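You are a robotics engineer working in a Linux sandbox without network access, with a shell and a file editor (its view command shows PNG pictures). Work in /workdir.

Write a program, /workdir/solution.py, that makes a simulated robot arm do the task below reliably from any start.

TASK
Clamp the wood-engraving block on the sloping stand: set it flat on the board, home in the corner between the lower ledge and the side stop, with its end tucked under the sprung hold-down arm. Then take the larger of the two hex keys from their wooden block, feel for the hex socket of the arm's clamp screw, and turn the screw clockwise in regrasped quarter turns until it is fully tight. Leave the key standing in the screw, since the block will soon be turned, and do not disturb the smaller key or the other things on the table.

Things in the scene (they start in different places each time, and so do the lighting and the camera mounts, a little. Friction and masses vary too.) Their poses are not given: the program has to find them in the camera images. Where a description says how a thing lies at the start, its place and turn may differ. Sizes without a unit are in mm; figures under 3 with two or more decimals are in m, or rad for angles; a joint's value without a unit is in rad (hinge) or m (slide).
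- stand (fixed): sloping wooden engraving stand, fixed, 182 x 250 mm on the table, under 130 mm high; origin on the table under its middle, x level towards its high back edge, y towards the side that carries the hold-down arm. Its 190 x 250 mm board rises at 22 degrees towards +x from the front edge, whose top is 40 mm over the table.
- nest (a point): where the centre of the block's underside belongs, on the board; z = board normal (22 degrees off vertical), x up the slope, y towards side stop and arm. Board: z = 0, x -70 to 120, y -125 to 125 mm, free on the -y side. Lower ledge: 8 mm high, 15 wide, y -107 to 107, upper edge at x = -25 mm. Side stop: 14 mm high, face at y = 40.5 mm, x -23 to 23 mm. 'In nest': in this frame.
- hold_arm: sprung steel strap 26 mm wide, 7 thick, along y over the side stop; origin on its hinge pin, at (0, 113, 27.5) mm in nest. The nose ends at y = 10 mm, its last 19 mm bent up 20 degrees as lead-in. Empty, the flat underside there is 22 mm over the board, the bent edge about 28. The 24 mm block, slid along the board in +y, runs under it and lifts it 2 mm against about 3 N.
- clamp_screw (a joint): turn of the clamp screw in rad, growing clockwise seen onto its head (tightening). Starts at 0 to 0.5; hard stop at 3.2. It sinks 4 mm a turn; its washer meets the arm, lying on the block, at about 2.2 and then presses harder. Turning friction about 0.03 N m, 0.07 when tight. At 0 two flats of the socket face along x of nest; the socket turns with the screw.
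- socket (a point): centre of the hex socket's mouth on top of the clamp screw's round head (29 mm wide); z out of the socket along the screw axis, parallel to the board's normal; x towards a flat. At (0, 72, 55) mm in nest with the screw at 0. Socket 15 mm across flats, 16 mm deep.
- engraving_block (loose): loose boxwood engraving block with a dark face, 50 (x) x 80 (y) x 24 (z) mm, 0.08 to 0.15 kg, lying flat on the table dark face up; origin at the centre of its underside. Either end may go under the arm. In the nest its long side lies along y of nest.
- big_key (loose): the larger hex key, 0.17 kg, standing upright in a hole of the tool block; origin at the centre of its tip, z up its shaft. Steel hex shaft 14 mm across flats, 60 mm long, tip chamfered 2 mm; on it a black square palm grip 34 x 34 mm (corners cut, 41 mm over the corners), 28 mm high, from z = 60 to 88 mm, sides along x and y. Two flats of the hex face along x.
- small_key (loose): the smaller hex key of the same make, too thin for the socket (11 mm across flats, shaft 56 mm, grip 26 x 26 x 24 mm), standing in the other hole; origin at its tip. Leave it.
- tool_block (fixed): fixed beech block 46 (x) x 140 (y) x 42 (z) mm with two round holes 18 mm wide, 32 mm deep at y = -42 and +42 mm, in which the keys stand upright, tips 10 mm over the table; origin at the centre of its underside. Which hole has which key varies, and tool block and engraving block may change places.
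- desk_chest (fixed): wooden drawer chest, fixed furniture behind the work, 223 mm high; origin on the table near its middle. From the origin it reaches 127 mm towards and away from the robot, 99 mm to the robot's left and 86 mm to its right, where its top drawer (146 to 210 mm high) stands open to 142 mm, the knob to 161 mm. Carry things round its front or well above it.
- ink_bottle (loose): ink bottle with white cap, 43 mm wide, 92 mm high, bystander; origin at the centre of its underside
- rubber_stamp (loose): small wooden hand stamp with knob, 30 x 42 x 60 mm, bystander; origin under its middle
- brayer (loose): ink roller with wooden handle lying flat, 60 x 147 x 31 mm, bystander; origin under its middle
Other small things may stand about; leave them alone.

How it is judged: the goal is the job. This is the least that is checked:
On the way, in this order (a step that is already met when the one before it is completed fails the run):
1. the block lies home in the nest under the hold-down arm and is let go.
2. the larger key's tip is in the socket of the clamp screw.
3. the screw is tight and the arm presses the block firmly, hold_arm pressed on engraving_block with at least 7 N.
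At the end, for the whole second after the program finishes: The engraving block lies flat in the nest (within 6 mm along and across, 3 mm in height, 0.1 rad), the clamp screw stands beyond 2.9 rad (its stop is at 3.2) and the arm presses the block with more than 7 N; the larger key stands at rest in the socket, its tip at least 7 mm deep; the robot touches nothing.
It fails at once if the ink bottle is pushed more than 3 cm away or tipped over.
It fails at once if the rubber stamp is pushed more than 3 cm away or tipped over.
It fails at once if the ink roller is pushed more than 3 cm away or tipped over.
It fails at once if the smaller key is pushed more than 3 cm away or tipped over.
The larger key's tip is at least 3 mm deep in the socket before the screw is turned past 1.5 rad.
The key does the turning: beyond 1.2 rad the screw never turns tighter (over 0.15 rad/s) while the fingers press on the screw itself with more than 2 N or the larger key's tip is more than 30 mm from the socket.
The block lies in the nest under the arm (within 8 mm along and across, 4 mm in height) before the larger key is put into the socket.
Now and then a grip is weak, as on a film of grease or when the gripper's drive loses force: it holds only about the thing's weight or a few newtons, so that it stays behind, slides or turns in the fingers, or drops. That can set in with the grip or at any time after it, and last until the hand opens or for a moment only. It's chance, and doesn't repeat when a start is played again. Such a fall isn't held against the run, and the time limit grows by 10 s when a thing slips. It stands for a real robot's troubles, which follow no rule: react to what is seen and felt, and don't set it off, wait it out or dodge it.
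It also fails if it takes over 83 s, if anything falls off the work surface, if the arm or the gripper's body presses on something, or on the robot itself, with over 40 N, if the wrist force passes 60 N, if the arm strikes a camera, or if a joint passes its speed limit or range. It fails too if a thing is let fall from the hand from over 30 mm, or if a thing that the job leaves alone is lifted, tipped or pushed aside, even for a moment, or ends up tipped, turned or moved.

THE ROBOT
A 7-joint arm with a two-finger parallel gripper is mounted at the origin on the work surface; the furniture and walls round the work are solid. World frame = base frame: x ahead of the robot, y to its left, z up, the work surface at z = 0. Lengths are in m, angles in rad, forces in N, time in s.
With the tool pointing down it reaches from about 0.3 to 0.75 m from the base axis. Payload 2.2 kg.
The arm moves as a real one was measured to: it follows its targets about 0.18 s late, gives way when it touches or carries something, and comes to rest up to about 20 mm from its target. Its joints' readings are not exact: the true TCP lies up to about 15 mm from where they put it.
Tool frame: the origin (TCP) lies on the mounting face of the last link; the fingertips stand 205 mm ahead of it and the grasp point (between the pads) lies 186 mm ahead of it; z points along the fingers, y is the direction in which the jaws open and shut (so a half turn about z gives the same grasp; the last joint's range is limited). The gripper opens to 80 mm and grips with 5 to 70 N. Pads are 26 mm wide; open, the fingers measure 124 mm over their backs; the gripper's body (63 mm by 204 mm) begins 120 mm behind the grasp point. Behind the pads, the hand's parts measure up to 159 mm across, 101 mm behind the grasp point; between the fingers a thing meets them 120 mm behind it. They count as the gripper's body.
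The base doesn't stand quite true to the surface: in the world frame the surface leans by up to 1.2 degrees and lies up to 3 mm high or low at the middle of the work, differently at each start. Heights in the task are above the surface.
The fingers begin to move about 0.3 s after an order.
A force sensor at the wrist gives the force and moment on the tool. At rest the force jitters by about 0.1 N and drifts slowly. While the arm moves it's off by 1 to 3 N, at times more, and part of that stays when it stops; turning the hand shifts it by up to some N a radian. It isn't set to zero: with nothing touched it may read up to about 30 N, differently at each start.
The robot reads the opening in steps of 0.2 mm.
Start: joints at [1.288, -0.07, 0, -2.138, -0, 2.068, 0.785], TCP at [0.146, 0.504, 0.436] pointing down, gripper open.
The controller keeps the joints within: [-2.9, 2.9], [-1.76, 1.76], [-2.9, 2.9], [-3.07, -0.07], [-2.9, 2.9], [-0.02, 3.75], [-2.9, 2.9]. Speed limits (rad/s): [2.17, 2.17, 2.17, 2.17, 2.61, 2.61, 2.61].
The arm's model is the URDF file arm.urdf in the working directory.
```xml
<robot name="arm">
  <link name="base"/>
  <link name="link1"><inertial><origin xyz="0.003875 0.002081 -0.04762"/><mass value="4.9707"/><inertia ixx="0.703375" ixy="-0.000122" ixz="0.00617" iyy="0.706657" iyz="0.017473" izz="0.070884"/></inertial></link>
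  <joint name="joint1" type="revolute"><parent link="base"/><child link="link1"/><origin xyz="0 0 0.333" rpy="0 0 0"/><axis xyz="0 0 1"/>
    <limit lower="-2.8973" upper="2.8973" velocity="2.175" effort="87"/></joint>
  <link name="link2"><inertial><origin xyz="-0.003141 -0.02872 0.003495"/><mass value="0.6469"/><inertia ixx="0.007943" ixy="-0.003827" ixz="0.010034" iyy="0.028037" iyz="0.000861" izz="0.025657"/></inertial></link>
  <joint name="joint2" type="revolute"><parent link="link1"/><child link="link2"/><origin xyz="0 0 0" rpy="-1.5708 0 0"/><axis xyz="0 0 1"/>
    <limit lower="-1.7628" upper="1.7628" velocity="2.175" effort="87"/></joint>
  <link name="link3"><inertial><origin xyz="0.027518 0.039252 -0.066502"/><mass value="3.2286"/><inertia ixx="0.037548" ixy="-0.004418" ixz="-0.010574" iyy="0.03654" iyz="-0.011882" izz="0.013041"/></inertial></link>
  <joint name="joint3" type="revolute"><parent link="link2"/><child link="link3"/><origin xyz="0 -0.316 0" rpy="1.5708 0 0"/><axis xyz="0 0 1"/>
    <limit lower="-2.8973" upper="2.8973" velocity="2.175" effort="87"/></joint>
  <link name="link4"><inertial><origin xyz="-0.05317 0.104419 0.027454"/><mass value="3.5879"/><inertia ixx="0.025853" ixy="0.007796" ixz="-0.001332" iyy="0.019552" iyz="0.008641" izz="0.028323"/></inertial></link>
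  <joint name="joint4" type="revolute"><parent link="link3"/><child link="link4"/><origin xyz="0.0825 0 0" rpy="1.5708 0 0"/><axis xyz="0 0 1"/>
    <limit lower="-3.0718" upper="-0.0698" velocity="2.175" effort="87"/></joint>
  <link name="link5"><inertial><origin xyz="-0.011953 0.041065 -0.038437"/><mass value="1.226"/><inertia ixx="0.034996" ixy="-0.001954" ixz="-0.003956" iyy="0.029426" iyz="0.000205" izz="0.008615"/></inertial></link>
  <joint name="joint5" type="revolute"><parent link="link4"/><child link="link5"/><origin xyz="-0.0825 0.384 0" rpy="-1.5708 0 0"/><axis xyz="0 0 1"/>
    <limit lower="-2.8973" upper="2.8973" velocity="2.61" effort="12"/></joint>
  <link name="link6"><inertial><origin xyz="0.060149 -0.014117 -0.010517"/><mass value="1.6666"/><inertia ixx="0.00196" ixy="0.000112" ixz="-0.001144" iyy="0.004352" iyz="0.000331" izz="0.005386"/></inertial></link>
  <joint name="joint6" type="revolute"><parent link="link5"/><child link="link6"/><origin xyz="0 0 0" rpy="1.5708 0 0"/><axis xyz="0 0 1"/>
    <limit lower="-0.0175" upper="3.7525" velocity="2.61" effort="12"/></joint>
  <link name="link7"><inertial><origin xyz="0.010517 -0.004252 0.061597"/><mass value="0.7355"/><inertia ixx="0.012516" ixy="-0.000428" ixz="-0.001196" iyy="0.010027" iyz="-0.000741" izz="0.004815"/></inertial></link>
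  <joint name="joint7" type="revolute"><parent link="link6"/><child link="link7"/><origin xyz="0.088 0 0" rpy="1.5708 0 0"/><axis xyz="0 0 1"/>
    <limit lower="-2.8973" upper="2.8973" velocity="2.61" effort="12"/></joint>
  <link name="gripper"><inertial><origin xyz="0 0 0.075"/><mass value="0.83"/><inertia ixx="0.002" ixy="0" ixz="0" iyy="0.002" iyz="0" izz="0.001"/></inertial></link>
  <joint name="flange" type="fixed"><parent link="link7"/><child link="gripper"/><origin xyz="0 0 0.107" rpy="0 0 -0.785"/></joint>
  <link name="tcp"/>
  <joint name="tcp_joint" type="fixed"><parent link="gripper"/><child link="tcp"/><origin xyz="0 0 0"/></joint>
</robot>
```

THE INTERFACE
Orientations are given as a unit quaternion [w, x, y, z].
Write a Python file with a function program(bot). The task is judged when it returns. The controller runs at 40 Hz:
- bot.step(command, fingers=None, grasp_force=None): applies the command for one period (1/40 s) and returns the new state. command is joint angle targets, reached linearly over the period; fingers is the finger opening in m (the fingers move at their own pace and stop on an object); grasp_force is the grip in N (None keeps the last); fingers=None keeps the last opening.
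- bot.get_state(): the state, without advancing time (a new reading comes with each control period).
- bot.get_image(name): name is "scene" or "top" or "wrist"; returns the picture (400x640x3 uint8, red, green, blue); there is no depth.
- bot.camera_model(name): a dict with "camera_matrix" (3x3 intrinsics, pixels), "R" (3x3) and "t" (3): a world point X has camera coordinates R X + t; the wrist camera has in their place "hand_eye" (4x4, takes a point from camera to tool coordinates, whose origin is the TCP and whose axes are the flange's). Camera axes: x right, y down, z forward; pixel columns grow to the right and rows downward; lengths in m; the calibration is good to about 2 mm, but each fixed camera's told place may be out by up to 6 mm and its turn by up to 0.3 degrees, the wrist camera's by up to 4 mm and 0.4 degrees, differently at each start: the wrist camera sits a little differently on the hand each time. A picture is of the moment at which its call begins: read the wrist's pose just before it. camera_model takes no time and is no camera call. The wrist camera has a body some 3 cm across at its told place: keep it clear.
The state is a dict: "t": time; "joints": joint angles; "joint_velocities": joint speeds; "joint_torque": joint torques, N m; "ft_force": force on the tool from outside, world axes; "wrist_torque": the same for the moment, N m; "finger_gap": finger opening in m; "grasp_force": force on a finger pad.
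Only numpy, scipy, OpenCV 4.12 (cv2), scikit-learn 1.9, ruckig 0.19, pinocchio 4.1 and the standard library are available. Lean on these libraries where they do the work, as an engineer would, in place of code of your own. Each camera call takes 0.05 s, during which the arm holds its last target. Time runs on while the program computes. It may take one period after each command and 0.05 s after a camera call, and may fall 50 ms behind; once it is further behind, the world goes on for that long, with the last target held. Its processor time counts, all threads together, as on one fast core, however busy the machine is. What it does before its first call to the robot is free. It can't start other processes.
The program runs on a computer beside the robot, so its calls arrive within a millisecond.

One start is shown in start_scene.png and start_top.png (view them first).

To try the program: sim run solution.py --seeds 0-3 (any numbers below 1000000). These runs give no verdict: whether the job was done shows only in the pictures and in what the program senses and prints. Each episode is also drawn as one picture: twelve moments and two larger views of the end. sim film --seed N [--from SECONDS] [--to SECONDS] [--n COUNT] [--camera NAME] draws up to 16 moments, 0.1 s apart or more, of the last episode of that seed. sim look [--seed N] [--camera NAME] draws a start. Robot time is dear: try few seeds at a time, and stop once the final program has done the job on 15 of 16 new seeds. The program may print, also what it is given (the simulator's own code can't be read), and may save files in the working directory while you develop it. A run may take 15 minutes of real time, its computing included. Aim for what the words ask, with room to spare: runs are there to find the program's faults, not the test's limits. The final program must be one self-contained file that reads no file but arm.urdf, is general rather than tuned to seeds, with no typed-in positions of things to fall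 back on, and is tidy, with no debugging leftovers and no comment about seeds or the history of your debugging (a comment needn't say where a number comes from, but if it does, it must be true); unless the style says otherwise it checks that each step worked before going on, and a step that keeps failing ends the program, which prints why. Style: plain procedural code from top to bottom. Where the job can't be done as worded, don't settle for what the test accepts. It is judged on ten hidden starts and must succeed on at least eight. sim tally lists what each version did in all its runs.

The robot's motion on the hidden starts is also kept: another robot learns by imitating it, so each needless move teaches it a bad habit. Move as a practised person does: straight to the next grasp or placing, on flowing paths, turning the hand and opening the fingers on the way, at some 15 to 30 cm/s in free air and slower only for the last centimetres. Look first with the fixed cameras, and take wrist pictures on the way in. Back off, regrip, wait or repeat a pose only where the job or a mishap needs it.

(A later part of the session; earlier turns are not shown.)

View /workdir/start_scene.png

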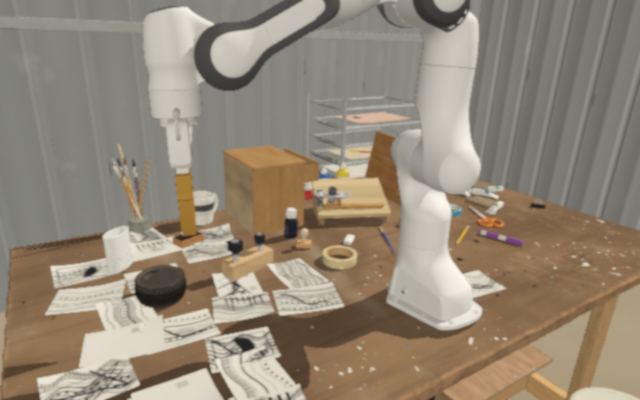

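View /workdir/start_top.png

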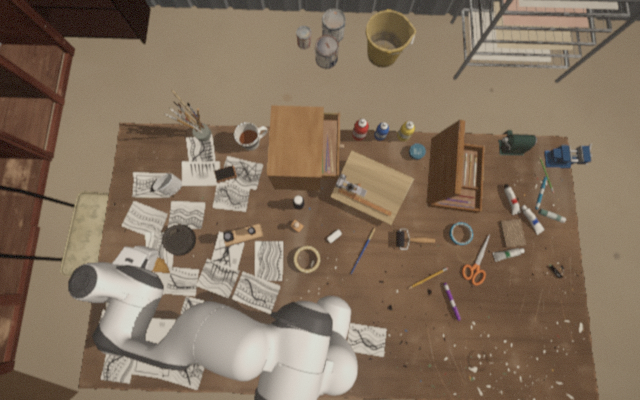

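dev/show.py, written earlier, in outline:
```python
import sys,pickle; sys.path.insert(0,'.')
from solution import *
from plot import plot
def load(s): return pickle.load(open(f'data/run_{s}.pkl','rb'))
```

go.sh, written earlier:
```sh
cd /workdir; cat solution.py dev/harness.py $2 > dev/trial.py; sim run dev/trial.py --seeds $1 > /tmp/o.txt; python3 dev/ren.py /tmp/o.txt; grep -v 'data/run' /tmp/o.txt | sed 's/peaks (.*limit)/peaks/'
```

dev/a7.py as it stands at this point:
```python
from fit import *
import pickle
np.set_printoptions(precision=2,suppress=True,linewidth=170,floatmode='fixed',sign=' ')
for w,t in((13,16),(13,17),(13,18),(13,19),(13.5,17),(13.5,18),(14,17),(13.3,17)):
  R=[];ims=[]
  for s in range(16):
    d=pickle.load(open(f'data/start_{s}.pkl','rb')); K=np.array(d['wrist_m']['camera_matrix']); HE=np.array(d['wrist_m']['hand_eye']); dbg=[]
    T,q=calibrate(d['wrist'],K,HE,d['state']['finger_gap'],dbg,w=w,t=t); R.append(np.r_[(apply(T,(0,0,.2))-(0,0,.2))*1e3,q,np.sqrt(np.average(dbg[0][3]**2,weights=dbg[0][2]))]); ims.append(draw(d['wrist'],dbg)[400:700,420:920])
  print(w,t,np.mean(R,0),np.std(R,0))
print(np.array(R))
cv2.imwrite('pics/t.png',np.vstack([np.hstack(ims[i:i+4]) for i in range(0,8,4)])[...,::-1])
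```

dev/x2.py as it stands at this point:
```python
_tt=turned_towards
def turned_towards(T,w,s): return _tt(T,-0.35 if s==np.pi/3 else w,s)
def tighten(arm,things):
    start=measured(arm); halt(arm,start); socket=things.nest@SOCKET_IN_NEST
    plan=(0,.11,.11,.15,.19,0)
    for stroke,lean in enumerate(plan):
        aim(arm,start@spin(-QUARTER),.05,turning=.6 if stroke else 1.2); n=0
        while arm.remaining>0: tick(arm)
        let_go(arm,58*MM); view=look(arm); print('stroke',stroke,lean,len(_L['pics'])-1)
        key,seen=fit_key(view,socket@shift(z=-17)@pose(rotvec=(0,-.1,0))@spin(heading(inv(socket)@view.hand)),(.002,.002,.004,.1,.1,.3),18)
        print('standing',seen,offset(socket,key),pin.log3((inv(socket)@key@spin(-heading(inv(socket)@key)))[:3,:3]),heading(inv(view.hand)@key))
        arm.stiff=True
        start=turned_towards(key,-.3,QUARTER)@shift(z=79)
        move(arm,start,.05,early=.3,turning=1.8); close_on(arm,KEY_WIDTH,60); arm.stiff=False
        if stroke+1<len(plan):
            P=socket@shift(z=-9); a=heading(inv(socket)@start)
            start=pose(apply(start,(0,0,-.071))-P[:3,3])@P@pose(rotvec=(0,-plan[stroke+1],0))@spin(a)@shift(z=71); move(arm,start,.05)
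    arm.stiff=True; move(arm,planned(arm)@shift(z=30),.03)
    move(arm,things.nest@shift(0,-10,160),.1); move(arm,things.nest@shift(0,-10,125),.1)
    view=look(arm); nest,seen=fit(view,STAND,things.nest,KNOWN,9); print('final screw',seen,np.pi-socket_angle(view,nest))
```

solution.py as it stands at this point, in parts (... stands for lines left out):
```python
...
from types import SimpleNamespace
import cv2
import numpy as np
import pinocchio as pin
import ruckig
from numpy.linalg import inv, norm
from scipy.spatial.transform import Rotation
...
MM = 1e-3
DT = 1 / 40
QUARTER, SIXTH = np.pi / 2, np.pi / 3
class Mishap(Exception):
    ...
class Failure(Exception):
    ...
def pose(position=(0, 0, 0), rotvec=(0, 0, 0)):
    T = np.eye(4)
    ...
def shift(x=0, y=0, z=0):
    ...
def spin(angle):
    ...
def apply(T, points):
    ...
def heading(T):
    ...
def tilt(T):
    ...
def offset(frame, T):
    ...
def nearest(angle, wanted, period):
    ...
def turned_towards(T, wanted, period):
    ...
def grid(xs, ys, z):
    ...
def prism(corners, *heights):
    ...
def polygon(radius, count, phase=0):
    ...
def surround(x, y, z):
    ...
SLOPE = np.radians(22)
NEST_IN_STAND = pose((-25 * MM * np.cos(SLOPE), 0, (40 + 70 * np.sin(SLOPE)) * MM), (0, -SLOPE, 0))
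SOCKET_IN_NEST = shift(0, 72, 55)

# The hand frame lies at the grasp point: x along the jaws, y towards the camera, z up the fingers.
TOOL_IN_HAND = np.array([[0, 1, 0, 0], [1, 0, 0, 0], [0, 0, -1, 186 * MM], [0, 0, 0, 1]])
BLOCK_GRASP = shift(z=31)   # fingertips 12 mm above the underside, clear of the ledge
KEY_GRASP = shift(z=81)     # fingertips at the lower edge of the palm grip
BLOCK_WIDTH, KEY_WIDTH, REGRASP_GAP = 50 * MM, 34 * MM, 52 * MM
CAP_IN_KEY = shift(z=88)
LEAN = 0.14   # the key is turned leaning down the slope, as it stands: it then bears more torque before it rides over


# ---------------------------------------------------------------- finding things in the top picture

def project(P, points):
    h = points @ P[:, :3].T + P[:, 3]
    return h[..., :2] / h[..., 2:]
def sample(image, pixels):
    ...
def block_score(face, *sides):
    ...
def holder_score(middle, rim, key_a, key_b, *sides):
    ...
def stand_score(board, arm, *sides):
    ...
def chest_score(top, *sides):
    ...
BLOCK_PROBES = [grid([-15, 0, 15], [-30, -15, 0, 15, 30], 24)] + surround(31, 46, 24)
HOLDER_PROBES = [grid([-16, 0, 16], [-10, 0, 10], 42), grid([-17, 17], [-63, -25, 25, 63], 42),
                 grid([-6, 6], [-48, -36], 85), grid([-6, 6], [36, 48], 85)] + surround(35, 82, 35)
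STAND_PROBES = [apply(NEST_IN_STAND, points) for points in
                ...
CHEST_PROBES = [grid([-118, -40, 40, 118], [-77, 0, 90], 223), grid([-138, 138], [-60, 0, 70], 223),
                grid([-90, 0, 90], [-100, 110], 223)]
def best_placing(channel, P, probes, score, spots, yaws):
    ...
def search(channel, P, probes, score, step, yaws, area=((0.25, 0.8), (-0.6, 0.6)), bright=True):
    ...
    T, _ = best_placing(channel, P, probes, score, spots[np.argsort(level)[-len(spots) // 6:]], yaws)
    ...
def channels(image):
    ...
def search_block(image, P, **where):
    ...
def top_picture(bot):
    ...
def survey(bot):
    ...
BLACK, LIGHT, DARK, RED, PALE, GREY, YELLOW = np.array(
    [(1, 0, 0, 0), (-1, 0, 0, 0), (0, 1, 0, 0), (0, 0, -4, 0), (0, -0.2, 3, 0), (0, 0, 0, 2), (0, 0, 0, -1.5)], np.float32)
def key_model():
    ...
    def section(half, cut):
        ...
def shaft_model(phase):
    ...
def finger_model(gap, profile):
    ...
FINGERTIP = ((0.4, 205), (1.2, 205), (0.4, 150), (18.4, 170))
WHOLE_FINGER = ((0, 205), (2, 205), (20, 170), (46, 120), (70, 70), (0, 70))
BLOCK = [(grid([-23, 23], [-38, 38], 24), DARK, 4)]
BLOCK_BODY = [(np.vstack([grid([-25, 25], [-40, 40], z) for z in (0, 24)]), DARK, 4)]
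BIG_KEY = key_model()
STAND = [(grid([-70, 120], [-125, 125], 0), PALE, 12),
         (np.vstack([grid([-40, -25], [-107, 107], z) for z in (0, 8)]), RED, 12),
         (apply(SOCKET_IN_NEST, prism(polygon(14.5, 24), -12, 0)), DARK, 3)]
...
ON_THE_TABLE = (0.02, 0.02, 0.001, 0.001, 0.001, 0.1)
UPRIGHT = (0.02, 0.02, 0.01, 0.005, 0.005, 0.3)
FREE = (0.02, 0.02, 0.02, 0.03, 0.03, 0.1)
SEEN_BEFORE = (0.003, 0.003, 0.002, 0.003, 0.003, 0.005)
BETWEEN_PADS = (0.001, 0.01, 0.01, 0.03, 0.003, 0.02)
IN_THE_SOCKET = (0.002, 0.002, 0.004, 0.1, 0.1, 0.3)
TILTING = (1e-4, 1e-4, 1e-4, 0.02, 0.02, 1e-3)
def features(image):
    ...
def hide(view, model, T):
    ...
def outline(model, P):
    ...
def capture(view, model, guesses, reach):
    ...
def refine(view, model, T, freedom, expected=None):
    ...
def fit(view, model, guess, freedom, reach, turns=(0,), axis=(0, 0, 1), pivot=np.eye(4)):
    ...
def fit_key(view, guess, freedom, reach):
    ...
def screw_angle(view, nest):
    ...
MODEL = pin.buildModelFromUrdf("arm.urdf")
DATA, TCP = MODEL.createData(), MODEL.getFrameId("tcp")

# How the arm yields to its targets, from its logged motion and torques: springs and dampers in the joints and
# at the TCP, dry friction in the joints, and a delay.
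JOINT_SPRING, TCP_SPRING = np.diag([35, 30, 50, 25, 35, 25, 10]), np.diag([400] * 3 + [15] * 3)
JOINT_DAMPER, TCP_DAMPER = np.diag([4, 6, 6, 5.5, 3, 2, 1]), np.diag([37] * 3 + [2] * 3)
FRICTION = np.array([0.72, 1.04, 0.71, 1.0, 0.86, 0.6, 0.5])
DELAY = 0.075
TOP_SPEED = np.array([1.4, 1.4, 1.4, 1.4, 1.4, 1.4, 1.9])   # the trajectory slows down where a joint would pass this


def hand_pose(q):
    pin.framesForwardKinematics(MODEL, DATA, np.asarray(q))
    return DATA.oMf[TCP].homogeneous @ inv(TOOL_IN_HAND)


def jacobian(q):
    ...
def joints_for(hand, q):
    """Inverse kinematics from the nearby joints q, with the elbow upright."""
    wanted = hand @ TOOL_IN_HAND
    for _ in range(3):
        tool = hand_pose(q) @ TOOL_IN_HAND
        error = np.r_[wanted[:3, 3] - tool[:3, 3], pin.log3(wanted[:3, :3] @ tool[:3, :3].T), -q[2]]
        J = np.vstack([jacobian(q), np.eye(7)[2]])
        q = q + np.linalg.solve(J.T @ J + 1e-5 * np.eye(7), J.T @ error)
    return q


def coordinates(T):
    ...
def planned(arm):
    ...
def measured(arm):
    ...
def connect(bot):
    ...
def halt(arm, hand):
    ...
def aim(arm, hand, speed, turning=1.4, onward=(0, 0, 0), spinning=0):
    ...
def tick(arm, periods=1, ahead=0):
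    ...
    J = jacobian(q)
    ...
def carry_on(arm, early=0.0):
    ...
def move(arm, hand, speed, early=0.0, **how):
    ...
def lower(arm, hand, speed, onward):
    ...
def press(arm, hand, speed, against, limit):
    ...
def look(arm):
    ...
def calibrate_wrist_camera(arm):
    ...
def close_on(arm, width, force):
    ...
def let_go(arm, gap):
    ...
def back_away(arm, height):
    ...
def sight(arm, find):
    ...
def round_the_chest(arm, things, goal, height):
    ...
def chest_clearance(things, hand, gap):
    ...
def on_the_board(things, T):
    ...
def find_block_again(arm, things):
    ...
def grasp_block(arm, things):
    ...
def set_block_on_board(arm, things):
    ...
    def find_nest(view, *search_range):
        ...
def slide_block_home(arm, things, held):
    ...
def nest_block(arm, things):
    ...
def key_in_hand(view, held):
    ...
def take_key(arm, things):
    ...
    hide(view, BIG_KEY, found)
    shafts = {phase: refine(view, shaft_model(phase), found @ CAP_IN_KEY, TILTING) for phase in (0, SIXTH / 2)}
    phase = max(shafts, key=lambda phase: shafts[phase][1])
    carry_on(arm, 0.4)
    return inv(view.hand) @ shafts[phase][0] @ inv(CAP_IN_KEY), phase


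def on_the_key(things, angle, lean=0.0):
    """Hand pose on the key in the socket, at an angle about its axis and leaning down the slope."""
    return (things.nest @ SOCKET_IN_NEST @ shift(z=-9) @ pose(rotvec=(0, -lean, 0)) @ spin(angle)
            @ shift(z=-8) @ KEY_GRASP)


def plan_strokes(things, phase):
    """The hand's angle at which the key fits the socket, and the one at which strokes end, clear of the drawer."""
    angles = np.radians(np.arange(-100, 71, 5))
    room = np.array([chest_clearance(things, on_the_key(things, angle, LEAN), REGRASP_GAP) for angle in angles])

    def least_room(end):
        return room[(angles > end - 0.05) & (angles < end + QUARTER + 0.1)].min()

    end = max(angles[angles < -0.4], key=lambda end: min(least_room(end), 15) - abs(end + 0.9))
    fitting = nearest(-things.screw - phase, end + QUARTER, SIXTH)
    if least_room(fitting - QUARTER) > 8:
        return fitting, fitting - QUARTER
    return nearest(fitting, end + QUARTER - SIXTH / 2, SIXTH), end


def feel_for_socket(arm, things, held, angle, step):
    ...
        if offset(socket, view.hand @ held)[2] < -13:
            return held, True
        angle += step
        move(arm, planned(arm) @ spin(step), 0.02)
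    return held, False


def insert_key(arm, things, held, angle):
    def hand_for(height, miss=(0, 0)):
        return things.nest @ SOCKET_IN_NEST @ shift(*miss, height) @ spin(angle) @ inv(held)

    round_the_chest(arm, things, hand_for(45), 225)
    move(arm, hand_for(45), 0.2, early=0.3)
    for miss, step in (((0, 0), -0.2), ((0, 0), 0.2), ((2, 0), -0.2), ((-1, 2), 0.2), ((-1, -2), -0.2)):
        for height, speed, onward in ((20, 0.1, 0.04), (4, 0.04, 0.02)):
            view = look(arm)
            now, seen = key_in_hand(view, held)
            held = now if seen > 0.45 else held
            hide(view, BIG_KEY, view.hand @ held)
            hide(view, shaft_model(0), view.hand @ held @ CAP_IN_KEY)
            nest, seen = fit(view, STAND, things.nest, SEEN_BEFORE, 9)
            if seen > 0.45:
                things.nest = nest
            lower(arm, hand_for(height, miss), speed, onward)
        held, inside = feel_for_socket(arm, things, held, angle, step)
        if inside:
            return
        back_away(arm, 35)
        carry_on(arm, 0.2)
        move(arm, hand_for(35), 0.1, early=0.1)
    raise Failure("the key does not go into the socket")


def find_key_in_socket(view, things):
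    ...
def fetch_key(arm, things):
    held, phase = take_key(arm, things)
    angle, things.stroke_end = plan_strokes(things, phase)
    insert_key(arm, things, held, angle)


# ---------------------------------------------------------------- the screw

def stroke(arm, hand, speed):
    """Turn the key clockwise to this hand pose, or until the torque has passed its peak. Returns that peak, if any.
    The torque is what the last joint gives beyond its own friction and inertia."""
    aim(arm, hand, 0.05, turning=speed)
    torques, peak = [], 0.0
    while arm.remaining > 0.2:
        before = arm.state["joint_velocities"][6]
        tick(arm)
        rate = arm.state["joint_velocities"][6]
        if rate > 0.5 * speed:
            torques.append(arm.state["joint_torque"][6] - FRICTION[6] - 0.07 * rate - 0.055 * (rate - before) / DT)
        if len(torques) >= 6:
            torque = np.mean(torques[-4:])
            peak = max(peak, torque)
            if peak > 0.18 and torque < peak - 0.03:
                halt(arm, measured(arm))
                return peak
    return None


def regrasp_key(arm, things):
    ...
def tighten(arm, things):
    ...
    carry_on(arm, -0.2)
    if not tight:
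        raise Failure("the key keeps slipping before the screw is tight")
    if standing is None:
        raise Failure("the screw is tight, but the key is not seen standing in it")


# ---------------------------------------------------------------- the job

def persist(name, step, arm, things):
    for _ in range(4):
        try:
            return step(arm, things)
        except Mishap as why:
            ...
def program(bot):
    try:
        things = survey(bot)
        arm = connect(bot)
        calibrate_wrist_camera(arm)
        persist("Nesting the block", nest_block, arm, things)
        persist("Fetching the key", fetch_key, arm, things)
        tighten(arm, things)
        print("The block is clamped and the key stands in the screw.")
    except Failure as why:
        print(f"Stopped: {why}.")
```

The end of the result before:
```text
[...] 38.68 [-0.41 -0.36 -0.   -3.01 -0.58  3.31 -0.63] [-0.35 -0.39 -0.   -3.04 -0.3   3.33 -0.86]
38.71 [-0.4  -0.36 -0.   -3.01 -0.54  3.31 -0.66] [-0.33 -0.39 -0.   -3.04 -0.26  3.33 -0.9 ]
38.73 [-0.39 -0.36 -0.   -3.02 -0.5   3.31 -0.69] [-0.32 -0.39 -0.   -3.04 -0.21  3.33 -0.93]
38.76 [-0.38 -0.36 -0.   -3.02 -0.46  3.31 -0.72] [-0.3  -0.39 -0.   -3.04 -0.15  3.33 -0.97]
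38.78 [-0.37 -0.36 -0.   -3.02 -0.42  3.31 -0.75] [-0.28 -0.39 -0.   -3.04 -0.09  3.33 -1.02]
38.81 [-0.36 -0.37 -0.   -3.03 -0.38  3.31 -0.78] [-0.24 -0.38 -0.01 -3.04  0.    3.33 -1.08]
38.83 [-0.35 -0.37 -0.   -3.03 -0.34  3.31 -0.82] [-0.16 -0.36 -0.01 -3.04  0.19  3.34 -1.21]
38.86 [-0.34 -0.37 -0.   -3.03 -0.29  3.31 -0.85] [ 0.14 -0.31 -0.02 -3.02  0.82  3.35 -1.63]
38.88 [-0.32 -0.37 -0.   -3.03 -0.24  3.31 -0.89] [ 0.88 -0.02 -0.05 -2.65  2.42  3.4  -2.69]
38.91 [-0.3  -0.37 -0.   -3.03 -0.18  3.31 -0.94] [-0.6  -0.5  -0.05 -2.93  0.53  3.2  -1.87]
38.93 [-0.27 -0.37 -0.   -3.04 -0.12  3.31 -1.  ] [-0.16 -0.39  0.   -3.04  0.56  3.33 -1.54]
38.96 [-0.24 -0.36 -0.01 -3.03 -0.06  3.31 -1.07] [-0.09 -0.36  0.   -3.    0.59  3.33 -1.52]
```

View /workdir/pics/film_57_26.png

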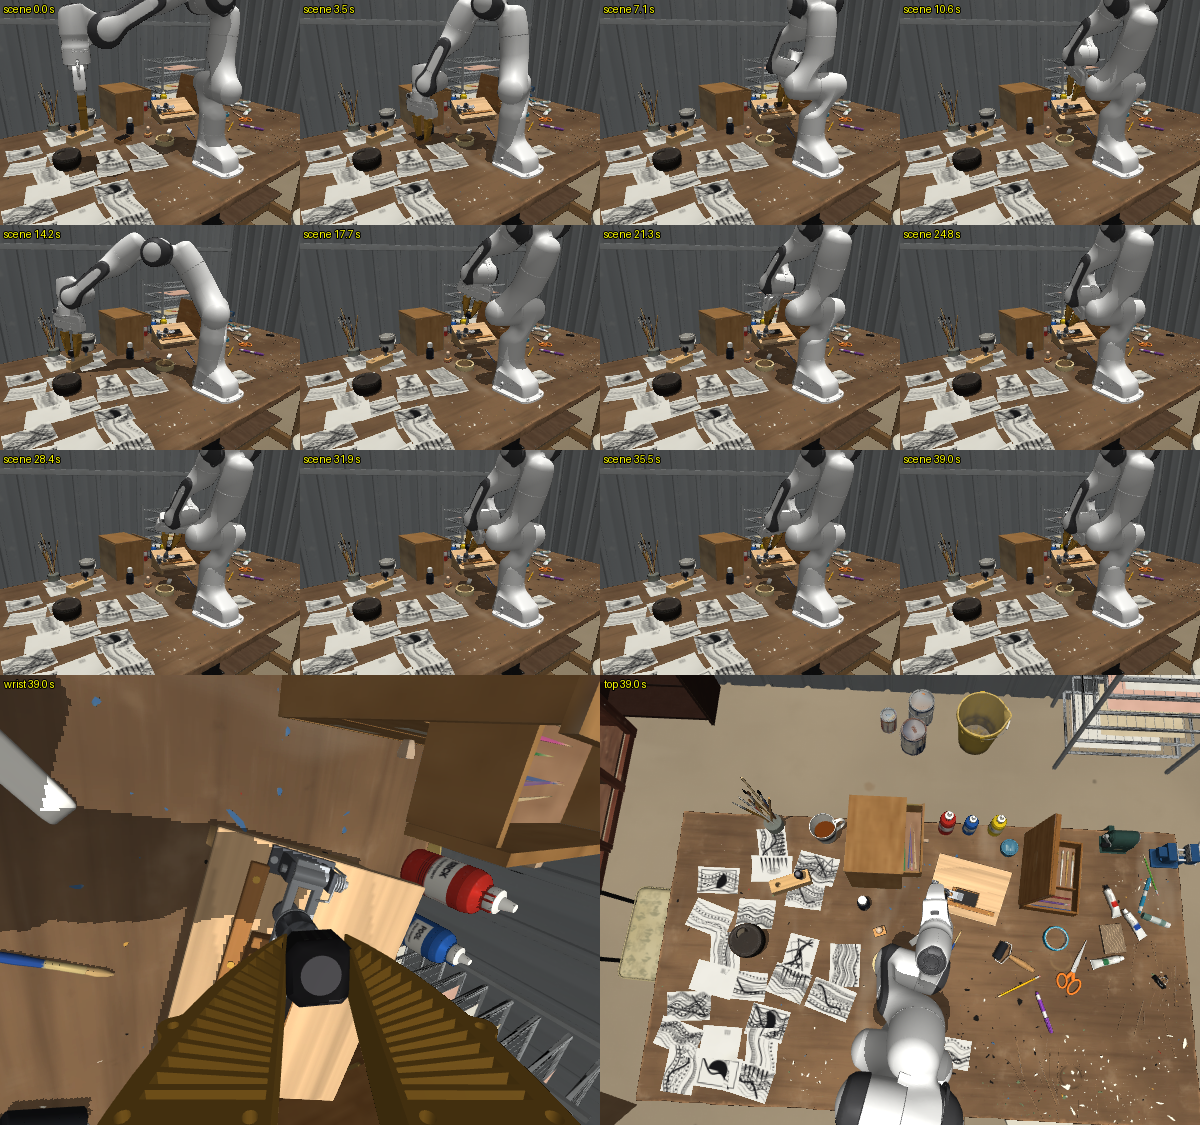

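```bash
cd /workdir && python3 - <<'E'
s=open('solution.py').read()
s=s.replace('''    """Inverse kinematics from the nearby joints q, with the elbow upright."""''','''    """Inverse kinematics from the nearby joints q. The spare joint keeps the twists of upper arm and forearm small,
    which holds the wrist clear of its singularity."""''')
s=s.replace('''pin.log3(wanted[:3, :3] @ tool[:3, :3].T), -q[2]]
        J = np.vstack([jacobian(q), np.eye(7)[2]])
        q = q + np.linalg.solve(J.T @ J + 1e-5 * np.eye(7), J.T @ error)''','''pin.log3(wanted[:3, :3] @ tool[:3, :3].T), -TWISTS @ q]
        q = q + np.linalg.lstsq(np.vstack([jacobian(q), TWISTS]), error, rcond=None)[0]''')
s=s.replace('''DELAY = 0.075
''','''DELAY = 0.075
TWISTS = np.array([0.01 * np.eye(7)[2], 0.004 * np.eye(7)[4]])
''')
open('solution.py','w').write(s)
E
cat > dev/a23.py <<'E'
from show import *
np.set_printoptions(precision=2,suppress=True,linewidth=200)
for s in range(40):
    d=pickle.load(open(f'data/start_{s}.pkl','rb'))
    class B:
        camera_model=lambda _,n:d[n+'_m']; get_image=lambda _,n:d[n]; get_state=lambda _:d['state']
    t=survey(B()); q=np.array([-.26,-.33,0,-2.7,0,2.8,-.5]); o=[]
    for T in [t.nest@shift(3,-38,0)@BLOCK_GRASP,t.nest@shift(3,-38,100)@BLOCK_GRASP]+[on_the_key(t,0,l) for l in (0,.2,.26)]:
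        for _ in range(5): q=joints_for(T,q)
        q2=joints_for(T@shift(1,1)@pose(rotvec=(.003,0,0)),q)
        o.append('%5.2f %5.2f %5.2f %4.2f s%.3f e%.2f'%(q[2],q[3],q[4],q[5],abs(q2-q).max(),norm(offset(T,hand_pose(q)))))
    print('%2d'%s,' | '.join(o))
E
python3 dev/a23.py
```

```text
 0 -0.01 -2.68 -0.36 3.07 s0.021 e0.04 |  0.02 -2.76 -0.12 2.79 s0.006 e0.00 |  0.03 -2.65 -0.35 2.77 s0.006 e0.01 |  0.08 -2.76 -1.05 2.98 s0.006 e0.17 |  0.05 -2.74 -1.39 2.99 s0.004 e0.22
 1  0.04 -2.49  0.46 2.99 s0.006 e0.04 | -0.02 -2.58  0.25 2.77 s0.005 e0.01 | -0.00 -2.64  0.03 2.83 s0.007 e0.00 | -0.04 -2.84  0.09 3.21 s0.017 e0.03 | -0.06 -2.89 -0.07 3.34 s0.014 e0.06
 2  0.01 -2.76 -0.21 3.10 s0.024 e0.03 |  0.01 -2.83 -0.06 2.78 s0.006 e0.00 |  0.04 -2.75 -0.30 2.78 s0.006 e0.01 |  0.15 -2.88 -0.92 3.05 s0.008 e0.21 |  0.08 -2.84 -1.39 3.05 s0.005 e0.32
 3  0.02 -2.60  0.54 3.02 s0.005 e0.06 | -0.03 -2.69  0.24 2.77 s0.005 e0.01 | -0.00 -2.75  0.01 2.84 s0.007 e0.00 | -0.02 -2.96  0.04 3.21 s0.010 e0.01 | -0.04 -3.01 -0.01 3.34 s0.010 e0.03
 4 -0.00 -2.69 -0.42 3.07 s0.020 e0.06 |  0.02 -2.78 -0.14 2.78 s0.006 e0.00 |  0.03 -2.66 -0.37 2.76 s0.006 e0.02 |  0.08 -2.77 -1.05 2.96 s0.005 e0.16 |  0.06 -2.76 -1.37 2.96 s0.003 e0.21
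 5 -0.01 -2.64 -0.14 3.07 s0.021 e0.01 |  0.01 -2.72 -0.05 2.80 s0.006 e0.00 |  0.02 -2.64 -0.29 2.79 s0.007 e0.01 |  0.10 -2.75 -1.02 3.05 s0.009 e0.20 |  0.04 -2.72 -1.45 3.05 s0.005 e0.28
 6  0.01 -2.63  0.21 3.07 s0.015 e0.02 | -0.01 -2.71  0.08 2.80 s0.006 e0.00 |  0.02 -2.68 -0.17 2.82 s0.007 e0.01 |  0.19 -2.83 -0.74 3.16 s0.018 e0.28 |  0.02 -2.73 -1.57 3.15 s0.009 e0.48
 7 -0.00 -2.69 -0.10 3.09 s0.023 e0.01 |  0.00 -2.76 -0.03 2.80 s0.006 e0.00 |  0.03 -2.70 -0.28 2.80 s0.006 e0.01 |  0.13 -2.82 -0.97 3.07 s0.011 e0.23 |  0.05 -2.77 -1.47 3.07 s0.005 e0.33
 8  0.03 -2.57  0.56 3.00 s0.004 e0.06 | -0.03 -2.66  0.27 2.76 s0.004 e0.01 | -0.01 -2.73  0.06 2.83 s0.007 e0.00 | -0.07 -2.93  0.13 3.21 s0.012 e0.04 | -0.13 -2.99 -0.05 3.33 s0.012 e0.08
 9  0.02 -2.59  0.51 3.02 s0.005 e0.05 | -0.02 -2.68  0.23 2.77 s0.005 e0.01 | -0.00 -2.73  0.00 2.84 s0.007 e0.00 |  0.00 -2.93 -0.00 3.21 s0.011 e0.00 |  0.01 -2.99  0.00 3.34 s0.010 e0.00
10 -0.01 -2.50 -0.11 3.03 s0.016 e0.01 |  0.00 -2.58 -0.06 2.79 s0.007 e0.00 |  0.01 -2.52 -0.28 2.79 s0.007 e0.01 |  0.04 -2.63 -1.03 3.04 s0.010 e0.17 |  0.02 -2.60 -1.44 3.06 s0.006 e0.25
11  0.01 -2.72 -0.39 3.08 s0.021 e0.05 |  0.02 -2.80 -0.12 2.78 s0.006 e0.00 |  0.03 -2.69 -0.35 2.77 s0.006 e0.02 |  0.10 -2.80 -1.03 2.98 s0.006 e0.17 |  0.06 -2.79 -1.38 2.99 s0.003 e0.23
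12 -0.01 -2.65 -0.33 3.07 s0.020 e0.04 |  0.01 -2.73 -0.12 2.79 s0.006 e0.00 |  0.03 -2.63 -0.35 2.77 s0.006 e0.01 |  0.08 -2.74 -1.06 2.99 s0.006 e0.16 |  0.05 -2.72 -1.40 2.99 s0.004 e0.22
13 -0.01 -2.64 -0.21 3.07 s0.021 e0.02 |  0.01 -2.72 -0.07 2.80 s0.006 e0.00 |  0.02 -2.63 -0.31 2.79 s0.006 e0.01 |  0.08 -2.74 -1.04 3.02 s0.008 e0.18 |  0.04 -2.71 -1.42 3.03 s0.004 e0.25
14  0.03 -2.57  0.59 3.00 s0.004 e0.06 | -0.03 -2.66  0.29 2.76 s0.004 e0.01 | -0.01 -2.74  0.08 2.83 s0.007 e0.00 | -0.10 -2.94  0.19 3.21 s0.012 e0.07 | -0.19 -2.99 -0.06 3.33 s0.013 e0.13
15 -0.00 -2.70 -0.35 3.08 s0.022 e0.05 |  0.02 -2.78 -0.11 2.79 s0.006 e0.00 |  0.03 -2.67 -0.34 2.77 s0.006 e0.01 |  0.09 -2.77 -1.04 2.98 s0.006 e0.17 |  0.06 -2.76 -1.38 2.98 s0.003 e0.22
16 -0.00 -2.75  0.11 3.10 s0.021 e0.01 | -0.00 -2.82  0.03 2.78 s0.006 e0.00 |  0.03 -2.78 -0.22 2.81 s0.006 e0.01 |  0.22 -2.95 -0.63 3.14 s0.010 e0.23 |  0.49 -3.02 -0.40 3.28 s0.006 e0.52
17  0.02 -2.63  0.35 3.06 s0.011 e0.04 | -0.02 -2.71  0.14 2.79 s0.006 e0.00 |  0.01 -2.72 -0.11 2.83 s0.007 e0.00 |  0.17 -2.91 -0.36 3.20 s0.011 e0.15 |  0.36 -2.97  0.03 3.33 s0.010 e0.29
18 -0.00 -2.68 -0.36 3.07 s0.021 e0.04 |  0.02 -2.76 -0.12 2.79 s0.006 e0.00 |  0.03 -2.66 -0.35 2.77 s0.006 e0.01 |  0.09 -2.77 -1.05 2.98 s0.006 e0.17 |  0.05 -2.75 -1.39 2.99 s0.004 e0.23
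19 -0.02 -2.59 -0.40 3.04 s0.017 e0.04 |  0.02 -2.68 -0.17 2.78 s0.006 e0.01 |  0.02 -2.56 -0.38 2.75 s0.006 e0.01 |  0.05 -2.67 -1.07 2.94 s0.005 e0.13 |  0.04 -2.66 -1.37 2.95 s0.004 e0.18
20  0.03 -2.52  0.29 3.03 s0.010 e0.02 | -0.01 -2.60  0.14 2.79 s0.006 e0.00 |  0.01 -2.61 -0.09 2.83 s0.008 e0.00 |  0.15 -2.79 -0.49 3.19 s0.023 e0.21 |  0.42 -2.86  0.26 3.33 s0.016 e0.45
21 -0.03 -2.54 -0.30 3.03 s0.017 e0.02 |  0.01 -2.62 -0.14 2.79 s0.007 e0.00 |  0.01 -2.52 -0.35 2.76 s0.006 e0.01 |  0.04 -2.62 -1.06 2.97 s0.006 e0.13 |  0.03 -2.61 -1.37 2.98 s0.004 e0.18
22  0.04 -2.43  0.46 2.96 s0.005 e0.03 | -0.01 -2.52  0.28 2.75 s0.004 e0.01 | -0.01 -2.59  0.09 2.83 s0.007 e0.00 | -0.11 -2.79  0.34 3.20 s0.021 e0.13 | -0.26 -2.84 -0.31 3.33 s0.029 e0.29
23 -0.01 -2.67 -0.31 3.07 s0.021 e0.04 |  0.01 -2.75 -0.11 2.79 s0.006 e0.00 |  0.03 -2.65 -0.34 2.78 s0.006 e0.01 |  0.09 -2.75 -1.05 2.99 s0.006 e0.17 |  0.05 -2.74 -1.40 3.00 s0.004 e0.23
24 -0.00 -2.70  0.42 3.08 s0.010 e0.06 | -0.02 -2.78  0.14 2.78 s0.005 e0.00 |  0.01 -2.79 -0.11 2.83 s0.007 e0.00 |  0.16 -2.98 -0.32 3.19 s0.008 e0.11 |  0.32 -3.04 -0.11 3.31 s0.008 e0.25
25  0.03 -2.53  0.31 3.03 s0.010 e0.02 | -0.01 -2.61  0.15 2.79 s0.006 e0.00 |  0.01 -2.63 -0.09 2.83 s0.008 e0.00 |  0.15 -2.82 -0.39 3.20 s0.019 e0.17 |  0.33 -2.88  0.28 3.33 s0.021 e0.32
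26  0.00 -2.66  0.61 3.03 s0.004 e0.08 | -0.03 -2.76  0.24 2.76 s0.004 e0.01 | -0.00 -2.82  0.02 2.83 s0.006 e0.00 | -0.02 -3.03  0.04 3.19 s0.008 e0.01 | -0.04 -3.08  0.01 3.32 s0.009 e0.02
27  0.01 -2.52  0.04 3.04 s0.015 e0.00 | -0.00 -2.61  0.02 2.80 s0.007 e0.00 |  0.01 -2.57 -0.21 2.81 s0.007 e0.01 |  0.08 -2.69 -0.95 3.10 s0.014 e0.21 |  0.03 -2.63 -1.49 3.12 s0.008 e0.34
28 -0.00 -2.69 -0.44 3.07 s0.020 e0.06 |  0.02 -2.77 -0.15 2.78 s0.006 e0.01 |  0.03 -2.65 -0.37 2.76 s0.006 e0.02 |  0.08 -2.75 -1.06 2.95 s0.005 e0.15 |  0.05 -2.74 -1.36 2.95 s0.003 e0.19
29  0.01 -2.78 -0.08 3.11 s0.024 e0.01 |  0.00 -2.85 -0.02 2.78 s0.006 e0.00 |  0.04 -2.78 -0.27 2.79 s0.006 e0.01 |  0.20 -2.93 -0.79 3.09 s0.010 e0.24 |  0.09 -2.87 -1.42 3.10 s0.006 e0.41
30 -0.01 -2.73  0.50 3.07 s0.008 e0.08 | -0.02 -2.81  0.16 2.77 s0.005 e0.01 |  0.01 -2.83 -0.08 2.82 s0.006 e0.00 |  0.11 -3.03 -0.21 3.18 s0.008 e0.06 |  0.22 -3.09 -0.10 3.31 s0.008 e0.14
31  0.04 -2.39  0.27 2.98 s0.008 e0.01 | -0.01 -2.48  0.17 2.77 s0.006 e0.00 |  0.00 -2.50 -0.04 2.82 s0.008 e0.00 |  0.06 -2.69 -0.37 3.18 s0.034 e0.12 |  0.33 -2.73  0.53 3.32 s0.026 e0.89
32  0.00 -2.80 -0.04 3.12 s0.025 e0.00 |  0.00 -2.86 -0.01 2.78 s0.005 e0.00 |  0.04 -2.80 -0.26 2.80 s0.006 e0.01 |  0.21 -2.95 -0.76 3.10 s0.009 e0.24 |  0.51 -3.02 -0.59 3.24 s0.005 e0.59
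33 -0.01 -2.63 -0.20 3.07 s0.021 e0.02 |  0.01 -2.71 -0.07 2.80 s0.007 e0.00 |  0.02 -2.63 -0.31 2.79 s0.007 e0.01 |  0.08 -2.73 -1.04 3.03 s0.008 e0.19 |  0.04 -2.71 -1.44 3.04 s0.005 e0.26
34  0.02 -2.59  0.55 3.01 s0.004 e0.06 | -0.03 -2.69  0.25 2.77 s0.005 e0.01 | -0.00 -2.75  0.03 2.84 s0.007 e0.00 | -0.04 -2.95  0.07 3.21 s0.011 e0.02 | -0.07 -3.01 -0.03 3.34 s0.010 e0.04
35  0.02 -2.56  0.69 2.95 s0.004 e0.06 | -0.03 -2.65  0.37 2.71 s0.003 e0.01 | -0.03 -2.78  0.19 2.81 s0.005 e0.01 | -0.21 -2.96  0.50 3.16 s0.010 e0.19 | -0.43 -3.03  0.26 3.30 s0.015 e0.41
36  0.01 -2.65  0.42 3.06 s0.009 e0.05 | -0.02 -2.74  0.15 2.79 s0.006 e0.01 |  0.01 -2.75 -0.09 2.83 s0.007 e0.00 |  0.15 -2.94 -0.28 3.20 s0.010 e0.11 |  0.30 -3.00  0.01 3.33 s0.009 e0.22
37  0.03 -2.55  0.35 3.03 s0.009 e0.03 | -0.01 -2.64  0.16 2.78 s0.006 e0.00 |  0.01 -2.66 -0.07 2.83 s0.007 e0.00 |  0.13 -2.86 -0.31 3.20 s0.015 e0.12 |  0.29 -2.91  0.17 3.33 s0.015 e0.24
38  0.03 -2.52  0.38 3.02 s0.008 e0.03 | -0.01 -2.61  0.19 2.78 s0.006 e0.01 |  0.00 -2.64 -0.04 2.83 s0.008 e0.00 |  0.10 -2.84 -0.24 3.21 s0.017 e0.09 |  0.21 -2.89  0.22 3.34 s0.021 e0.19
39 -0.01 -2.66 -0.17 3.08 s0.022 e0.02 |  0.01 -2.74 -0.06 2.79 s0.006 e0.00 |  0.03 -2.66 -0.30 2.79 s0.006 e0.01 |  0.11 -2.78 -1.01 3.05 s0.009 e0.20 |  0.05 -2.74 -1.44 3.05 s0.005 e0.29
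```

```bash
cd /workdir && cat > dev/a23.py <<'E'
from show import *
import os
np.set_printoptions(precision=2,suppress=True,linewidth=200)
if not os.path.exists('data/things.pkl'):
    TH=[]
    for s in range(40):
        d=pickle.load(open(f'data/start_{s}.pkl','rb'))
        class B:
            camera_model=lambda _,n:d[n+'_m']; get_image=lambda _,n:d[n]; get_state=lambda _:d['state']
        TH.append(survey(B()))
    pickle.dump(TH,open('data/things.pkl','wb'))
TH=pickle.load(open('data/things.pkl','rb'))
def ik(hand,q,k,n=3):
    wanted=hand@TOOL_IN_HAND; r=np.array([0,0,1,0,k,0,0])
    for _ in range(n):
        tool=hand_pose(q)@TOOL_IN_HAND; e=np.r_[wanted[:3,3]-tool[:3,3],pin.log3(wanted[:3,:3]@tool[:3,:3].T),-r@q]; J=np.vstack([jacobian(q),r]); q=q+np.linalg.solve(J.T@J+1e-5*np.eye(7),J.T@e)
    return q,np.linalg.svd(J)[1][-1]
for k in (-.1,0,.1,.2,.3,.5):
    R=[]
    for t in TH:
        q=np.array([-.26,-.33,0,-2.7,0,2.8,-.5]); r=[]
        for T in [t.nest@shift(3,-38,100)@BLOCK_GRASP,t.nest@shift(3,-38,0)@BLOCK_GRASP,t.nest@BLOCK_GRASP]+[on_the_key(t,0,l) for l in (0,.12,.2,.26)]:
            q,sv=ik(T,q,k,12); r.append([sv*100,abs(q[2]),abs(q[4]),q[3]])
        R.append(r)
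    R=np.array(R); print(k,'minsv',R[...,0].min(0),'q3',R[...,1].max(0),'q5',R[...,2].max(0),'q4',R[...,3].min(0))
E
python3 dev/a23.py
```

```text
-0.1 minsv [13.99  5.14  5.   13.5   6.85  1.98  0.78] q3 [0.04 0.07 0.07 0.04 0.08 0.11 0.18] q5 [0.41 0.68 0.67 0.41 0.79 1.15 1.83] q4 [-2.86 -2.8  -2.78 -2.83 -2.95 -3.02 -3.05]
0 minsv [15.25  5.42  5.02 14.46  7.65  2.59  0.14] q3 [0. 0. 0. 0. 0. 0. 0.] q5 [0.38 0.69 0.68 0.39 0.75 1.1  1.91] q4 [-2.86 -2.8  -2.78 -2.83 -2.96 -3.02 -3.02]
0.1 minsv [16.09  5.58  5.   15.    8.17  2.92  0.02] q3 [0.04 0.07 0.07 0.04 0.07 0.11 0.24] q5 [0.36 0.7  0.68 0.37 0.71 1.06 2.36] q4 [-2.86 -2.8  -2.79 -2.83 -2.96 -3.03 -3.07]
0.2 minsv [16.66  5.28  4.93 15.41  8.5   3.2   0.  ] q3 [0.07 0.14 0.14 0.07 0.14 0.2  0.41] q5 [0.35 0.72 0.69 0.36 0.68 1.02 2.06] q4 [-2.86 -2.8  -2.79 -2.83 -2.96 -3.03 -3.07]
0.3 minsv [16.94  4.96  4.82 15.7   8.52  3.39  0.  ] q3 [0.1  0.22 0.21 0.11 0.2  0.3  0.6 ] q5 [0.33 0.73 0.7  0.35 0.66 0.99 2.01] q4 [-2.86 -2.8  -2.79 -2.83 -2.96 -3.03 -3.08]
0.5 minsv [16.81  4.22  4.2  15.6   7.95  3.55  0.  ] q3 [0.15 0.38 0.36 0.17 0.3  0.46 0.7 ] q5 [0.3  0.76 0.71 0.33 0.61 0.93 1.41] q4 [-2.86 -2.8  -2.79 -2.83 -2.96 -3.03 -3.08]
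```

```bash
cd /workdir && python3 - <<'E'
s=open('solution.py').read()
s=s.replace('''    """Inverse kinematics from the nearby joints q. The spare joint keeps the twists of upper arm and forearm small,
    which holds the wrist clear of its singularity."""''','''    """Inverse kinematics from the nearby joints q, with the elbow upright."""''')
s=s.replace('''pin.log3(wanted[:3, :3] @ tool[:3, :3].T), -TWISTS @ q]
        q = q + np.linalg.lstsq(np.vstack([jacobian(q), TWISTS]), error, rcond=None)[0]''','''pin.log3(wanted[:3, :3] @ tool[:3, :3].T), -q[2]]
        J = np.vstack([jacobian(q), np.eye(7)[2]])
        q = q + np.linalg.solve(J.T @ J + 1e-5 * np.eye(7), J.T @ error)''')
s=s.replace('''TWISTS = np.array([0.01 * np.eye(7)[2], 0.004 * np.eye(7)[4]])
''','')
s=s.replace('''LEAN = 0.14   # the key is turned leaning down the slope, as it stands: it then bears more torque before it rides over
''','''RESTING_LEAN = 0.12   # left to itself in the socket, the key leans down the slope
SCREW_STOP = 3.2
''')
s=s.replace("def on_the_key(things, angle, lean=0.0):","def on_the_key(things, angle, lean):")
s=s.replace("room = np.array([chest_clearance(things, on_the_key(things, angle, LEAN), REGRASP_GAP) for angle in angles])","room = np.array([chest_clearance(things, on_the_key(things, a, RESTING_LEAN), REGRASP_GAP) for a in angles])")
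a=s.index("def stroke(arm"); b=s.index("# ---------------------------------------------------------------- the job")
s=s[:a]+'''def firm_lean(arm, things, angle):
    """Canted in the socket, the key bears more torque before it rides over the flats. This is the most lean that
    keeps the elbow off its limit and the wrist off its singularity."""
    q, most = arm.q, RESTING_LEAN
    for lean in np.arange(RESTING_LEAN, 0.225, 0.01):
        q = joints_for(on_the_key(things, angle, lean), q)
        if q[3] < -3.0 or abs(q[4]) > 1.1 or q[5] > 3.21:
            break
        most = lean
    return most


def stroke(arm, hand, speed):
    """Turn the key clockwise to this hand pose. Returns the highest torque and whether the stroke was cut short
    because the key began to ride over. The torque is what the last joint gives beyond its friction and inertia."""
    aim(arm, hand, 0.05, turning=speed)
    torques, peak, gap = [], 0.0, arm.state["finger_gap"]
    while arm.remaining > 0.15:
        before = arm.state["joint_velocities"][6]
        tick(arm)
        rate = arm.state["joint_velocities"][6]
        if arm.state["finger_gap"] > gap + 1.5 * MM:
            raise Mishap("it twists in the fingers")
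        if abs(rate - speed) < 0.2 * speed:
            torques.append(arm.state["joint_torque"][6] - FRICTION[6] - 0.07 * rate - 0.055 * (rate - before) / DT)
        if len(torques) >= 4:
            torque = np.mean(torques[-4:])
            peak = max(peak, torque)
            if peak > 0.22 and torque < peak - 0.035:
                return peak, True
    return peak, False


def regrasp_and_stroke(arm, things, key, angle, lean):
    """With the fingers open round the key, swing back to this angle, close and turn."""
    move(arm, key @ spin(angle - heading(inv(things.nest) @ key)) @ KEY_GRASP, 0.05, early=0.25, turning=1.8)
    close_on(arm, KEY_WIDTH, 70)
    arm.stiff = False
    speed = 0.9 if things.screw < 2.6 else 0.55
    move(arm, on_the_key(things, angle - 0.25 * speed, lean), 0.05, turning=speed, spinning=-speed)
    return stroke(arm, on_the_key(things, things.stroke_end, lean), speed)


def release_key(arm, things, grasped):
    """Let go and find the key again. At rest it settles against the flats of the socket, so its turn since it was
    grasped at the angle `grasped` is the screw's, but for any flat that it has ridden over."""
    halt(arm, measured(arm))
    let_go(arm, REGRASP_GAP)
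    arm.stiff = True
    key = sight(arm, lambda view: find_key_in_socket(view, things))
    if key is None:
        raise Failure("the key is no longer standing in the socket")
    hand = heading(inv(things.nest) @ measured(arm))
    flats = nearest(heading(inv(things.nest) @ key), hand + 0.2, QUARTER)
    things.screw += grasped - flats
    if things.screw > SCREW_STOP + 0.2:
        things.screw -= SIXTH
    return key, flats


def tighten(arm, things, angle):
    """Turn in quarter strokes until the screw is at its stop, or nearly there and the key can turn it no further."""
    hand, lean = measured(arm), firm_lean(arm, things, angle)
    key, stalls, tight = None, 0, False
    for _ in range(8):
        try:
            if key is None:
                torque, stalled = stroke(arm, planned(arm) @ spin(things.stroke_end - heading(inv(things.nest) @ hand)), 1.2)
            else:
                torque, stalled = regrasp_and_stroke(arm, things, key, angle - 0.1, lean)
        except Mishap as why:
            print(f"Turning the key: {why}.")
            torque, stalled = 0.0, False
        key, flats = release_key(arm, things, angle)
        stalls += stalled
        print('stroke', lean, torque, stalled, things.screw)
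        tight = torque > 0.25 and things.screw > SCREW_STOP - (0.06 if stalls < 2 else 0.2)
        if tight:
            break
        angle = nearest(flats, things.stroke_end + 1.3, QUARTER)
    back_away(arm, 70)
    carry_on(arm, -0.2)
    if not tight:
        raise Failure(f"the key keeps slipping with the screw at {things.screw:.2f} rad")


'''+s[b:]
s=s.replace('''    insert_key(arm, things, held, angle)

''','''    insert_key(arm, things, held, angle)
    return angle

''')
s=s.replace('''        persist("Fetching the key", fetch_key, arm, things)
        tighten(arm, things)
        print("The block is clamped and the key stands in the screw.")''','''        angle = persist("Fetching the key", fetch_key, arm, things)
        tighten(arm, things, angle)
        print(f"The block is clamped and the key stands in the screw, which is at {things.screw:.2f} rad.")''')
open('solution.py','w').write(s)
E
cat > dev/x4.py <<'E'
_tighten=tighten
def tighten(arm,things,angle):
    print('screw0',float(things.screw),angle,things.stroke_end)
    try: _tighten(arm,things,angle)
    finally:
        key=sight(arm,lambda v:find_key_in_socket(v,things)); key=turned_towards(key,heading(things.nest)-.2,QUARTER)
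        move(arm,key@KEY_GRASP@shift(z=35),.08); move(arm,key@KEY_GRASP,.05); close_on(arm,KEY_WIDTH,50)
        move(arm,planned(arm)@shift(z=30),.03)
        move(arm,things.nest@shift(0,-10,160),.1); move(arm,things.nest@shift(0,-10,125),.1)
        view=look(arm); nest,seen=fit(view,STAND,things.nest,SEEN_BEFORE,9); print('final screw',seen,'%.3f'%nearest(screw_angle(view,nest),3,SIXTH))
E
bash dev/go.sh 30-31 dev/x4.py
```

```text
seed 30: ran (37.78 s, 0.15 s of it while the program computed)
  peaks: {'wrist_N': 11.1, 'joint_speed': 0.78}
  printed:
    19.1 screw0 0.16 0.89 -0.68
    21.2 stroke 0.19 0.07 False 1.56
    25.9 stroke 0.19 0.22 False 2.94
    29.8 stroke 0.19 0.35 True 3.15
    36.5 final screw 0.69 3.168
    36.5 The block is clamped and the key stands in the screw, which is at 3.15 rad.
seed 31: ran (40.24 s, 0.17 s of it while the program computed)
  peaks: {'wrist_N': 9.38, 'joint_speed': 0.8}
  printed:
    19.7 screw0 0.02 1.03 -0.54
    21.9 stroke 0.19 0.08 False 1.42
    25.0 stroke 0.19 0.25 True 1.70
    28.5 stroke 0.19 0.22 False 2.87
    32.3 stroke 0.19 0.36 True 3.06
    38.9 final screw 0.69 3.046
    38.9 The block is clamped and the key stands in the screw, which is at 3.06 rad.
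seed 30 drawn, picture: /workdir/pics/film_59_30.png
seed 31 drawn, picture: /workdir/pics/film_59_31.png
2 run
```

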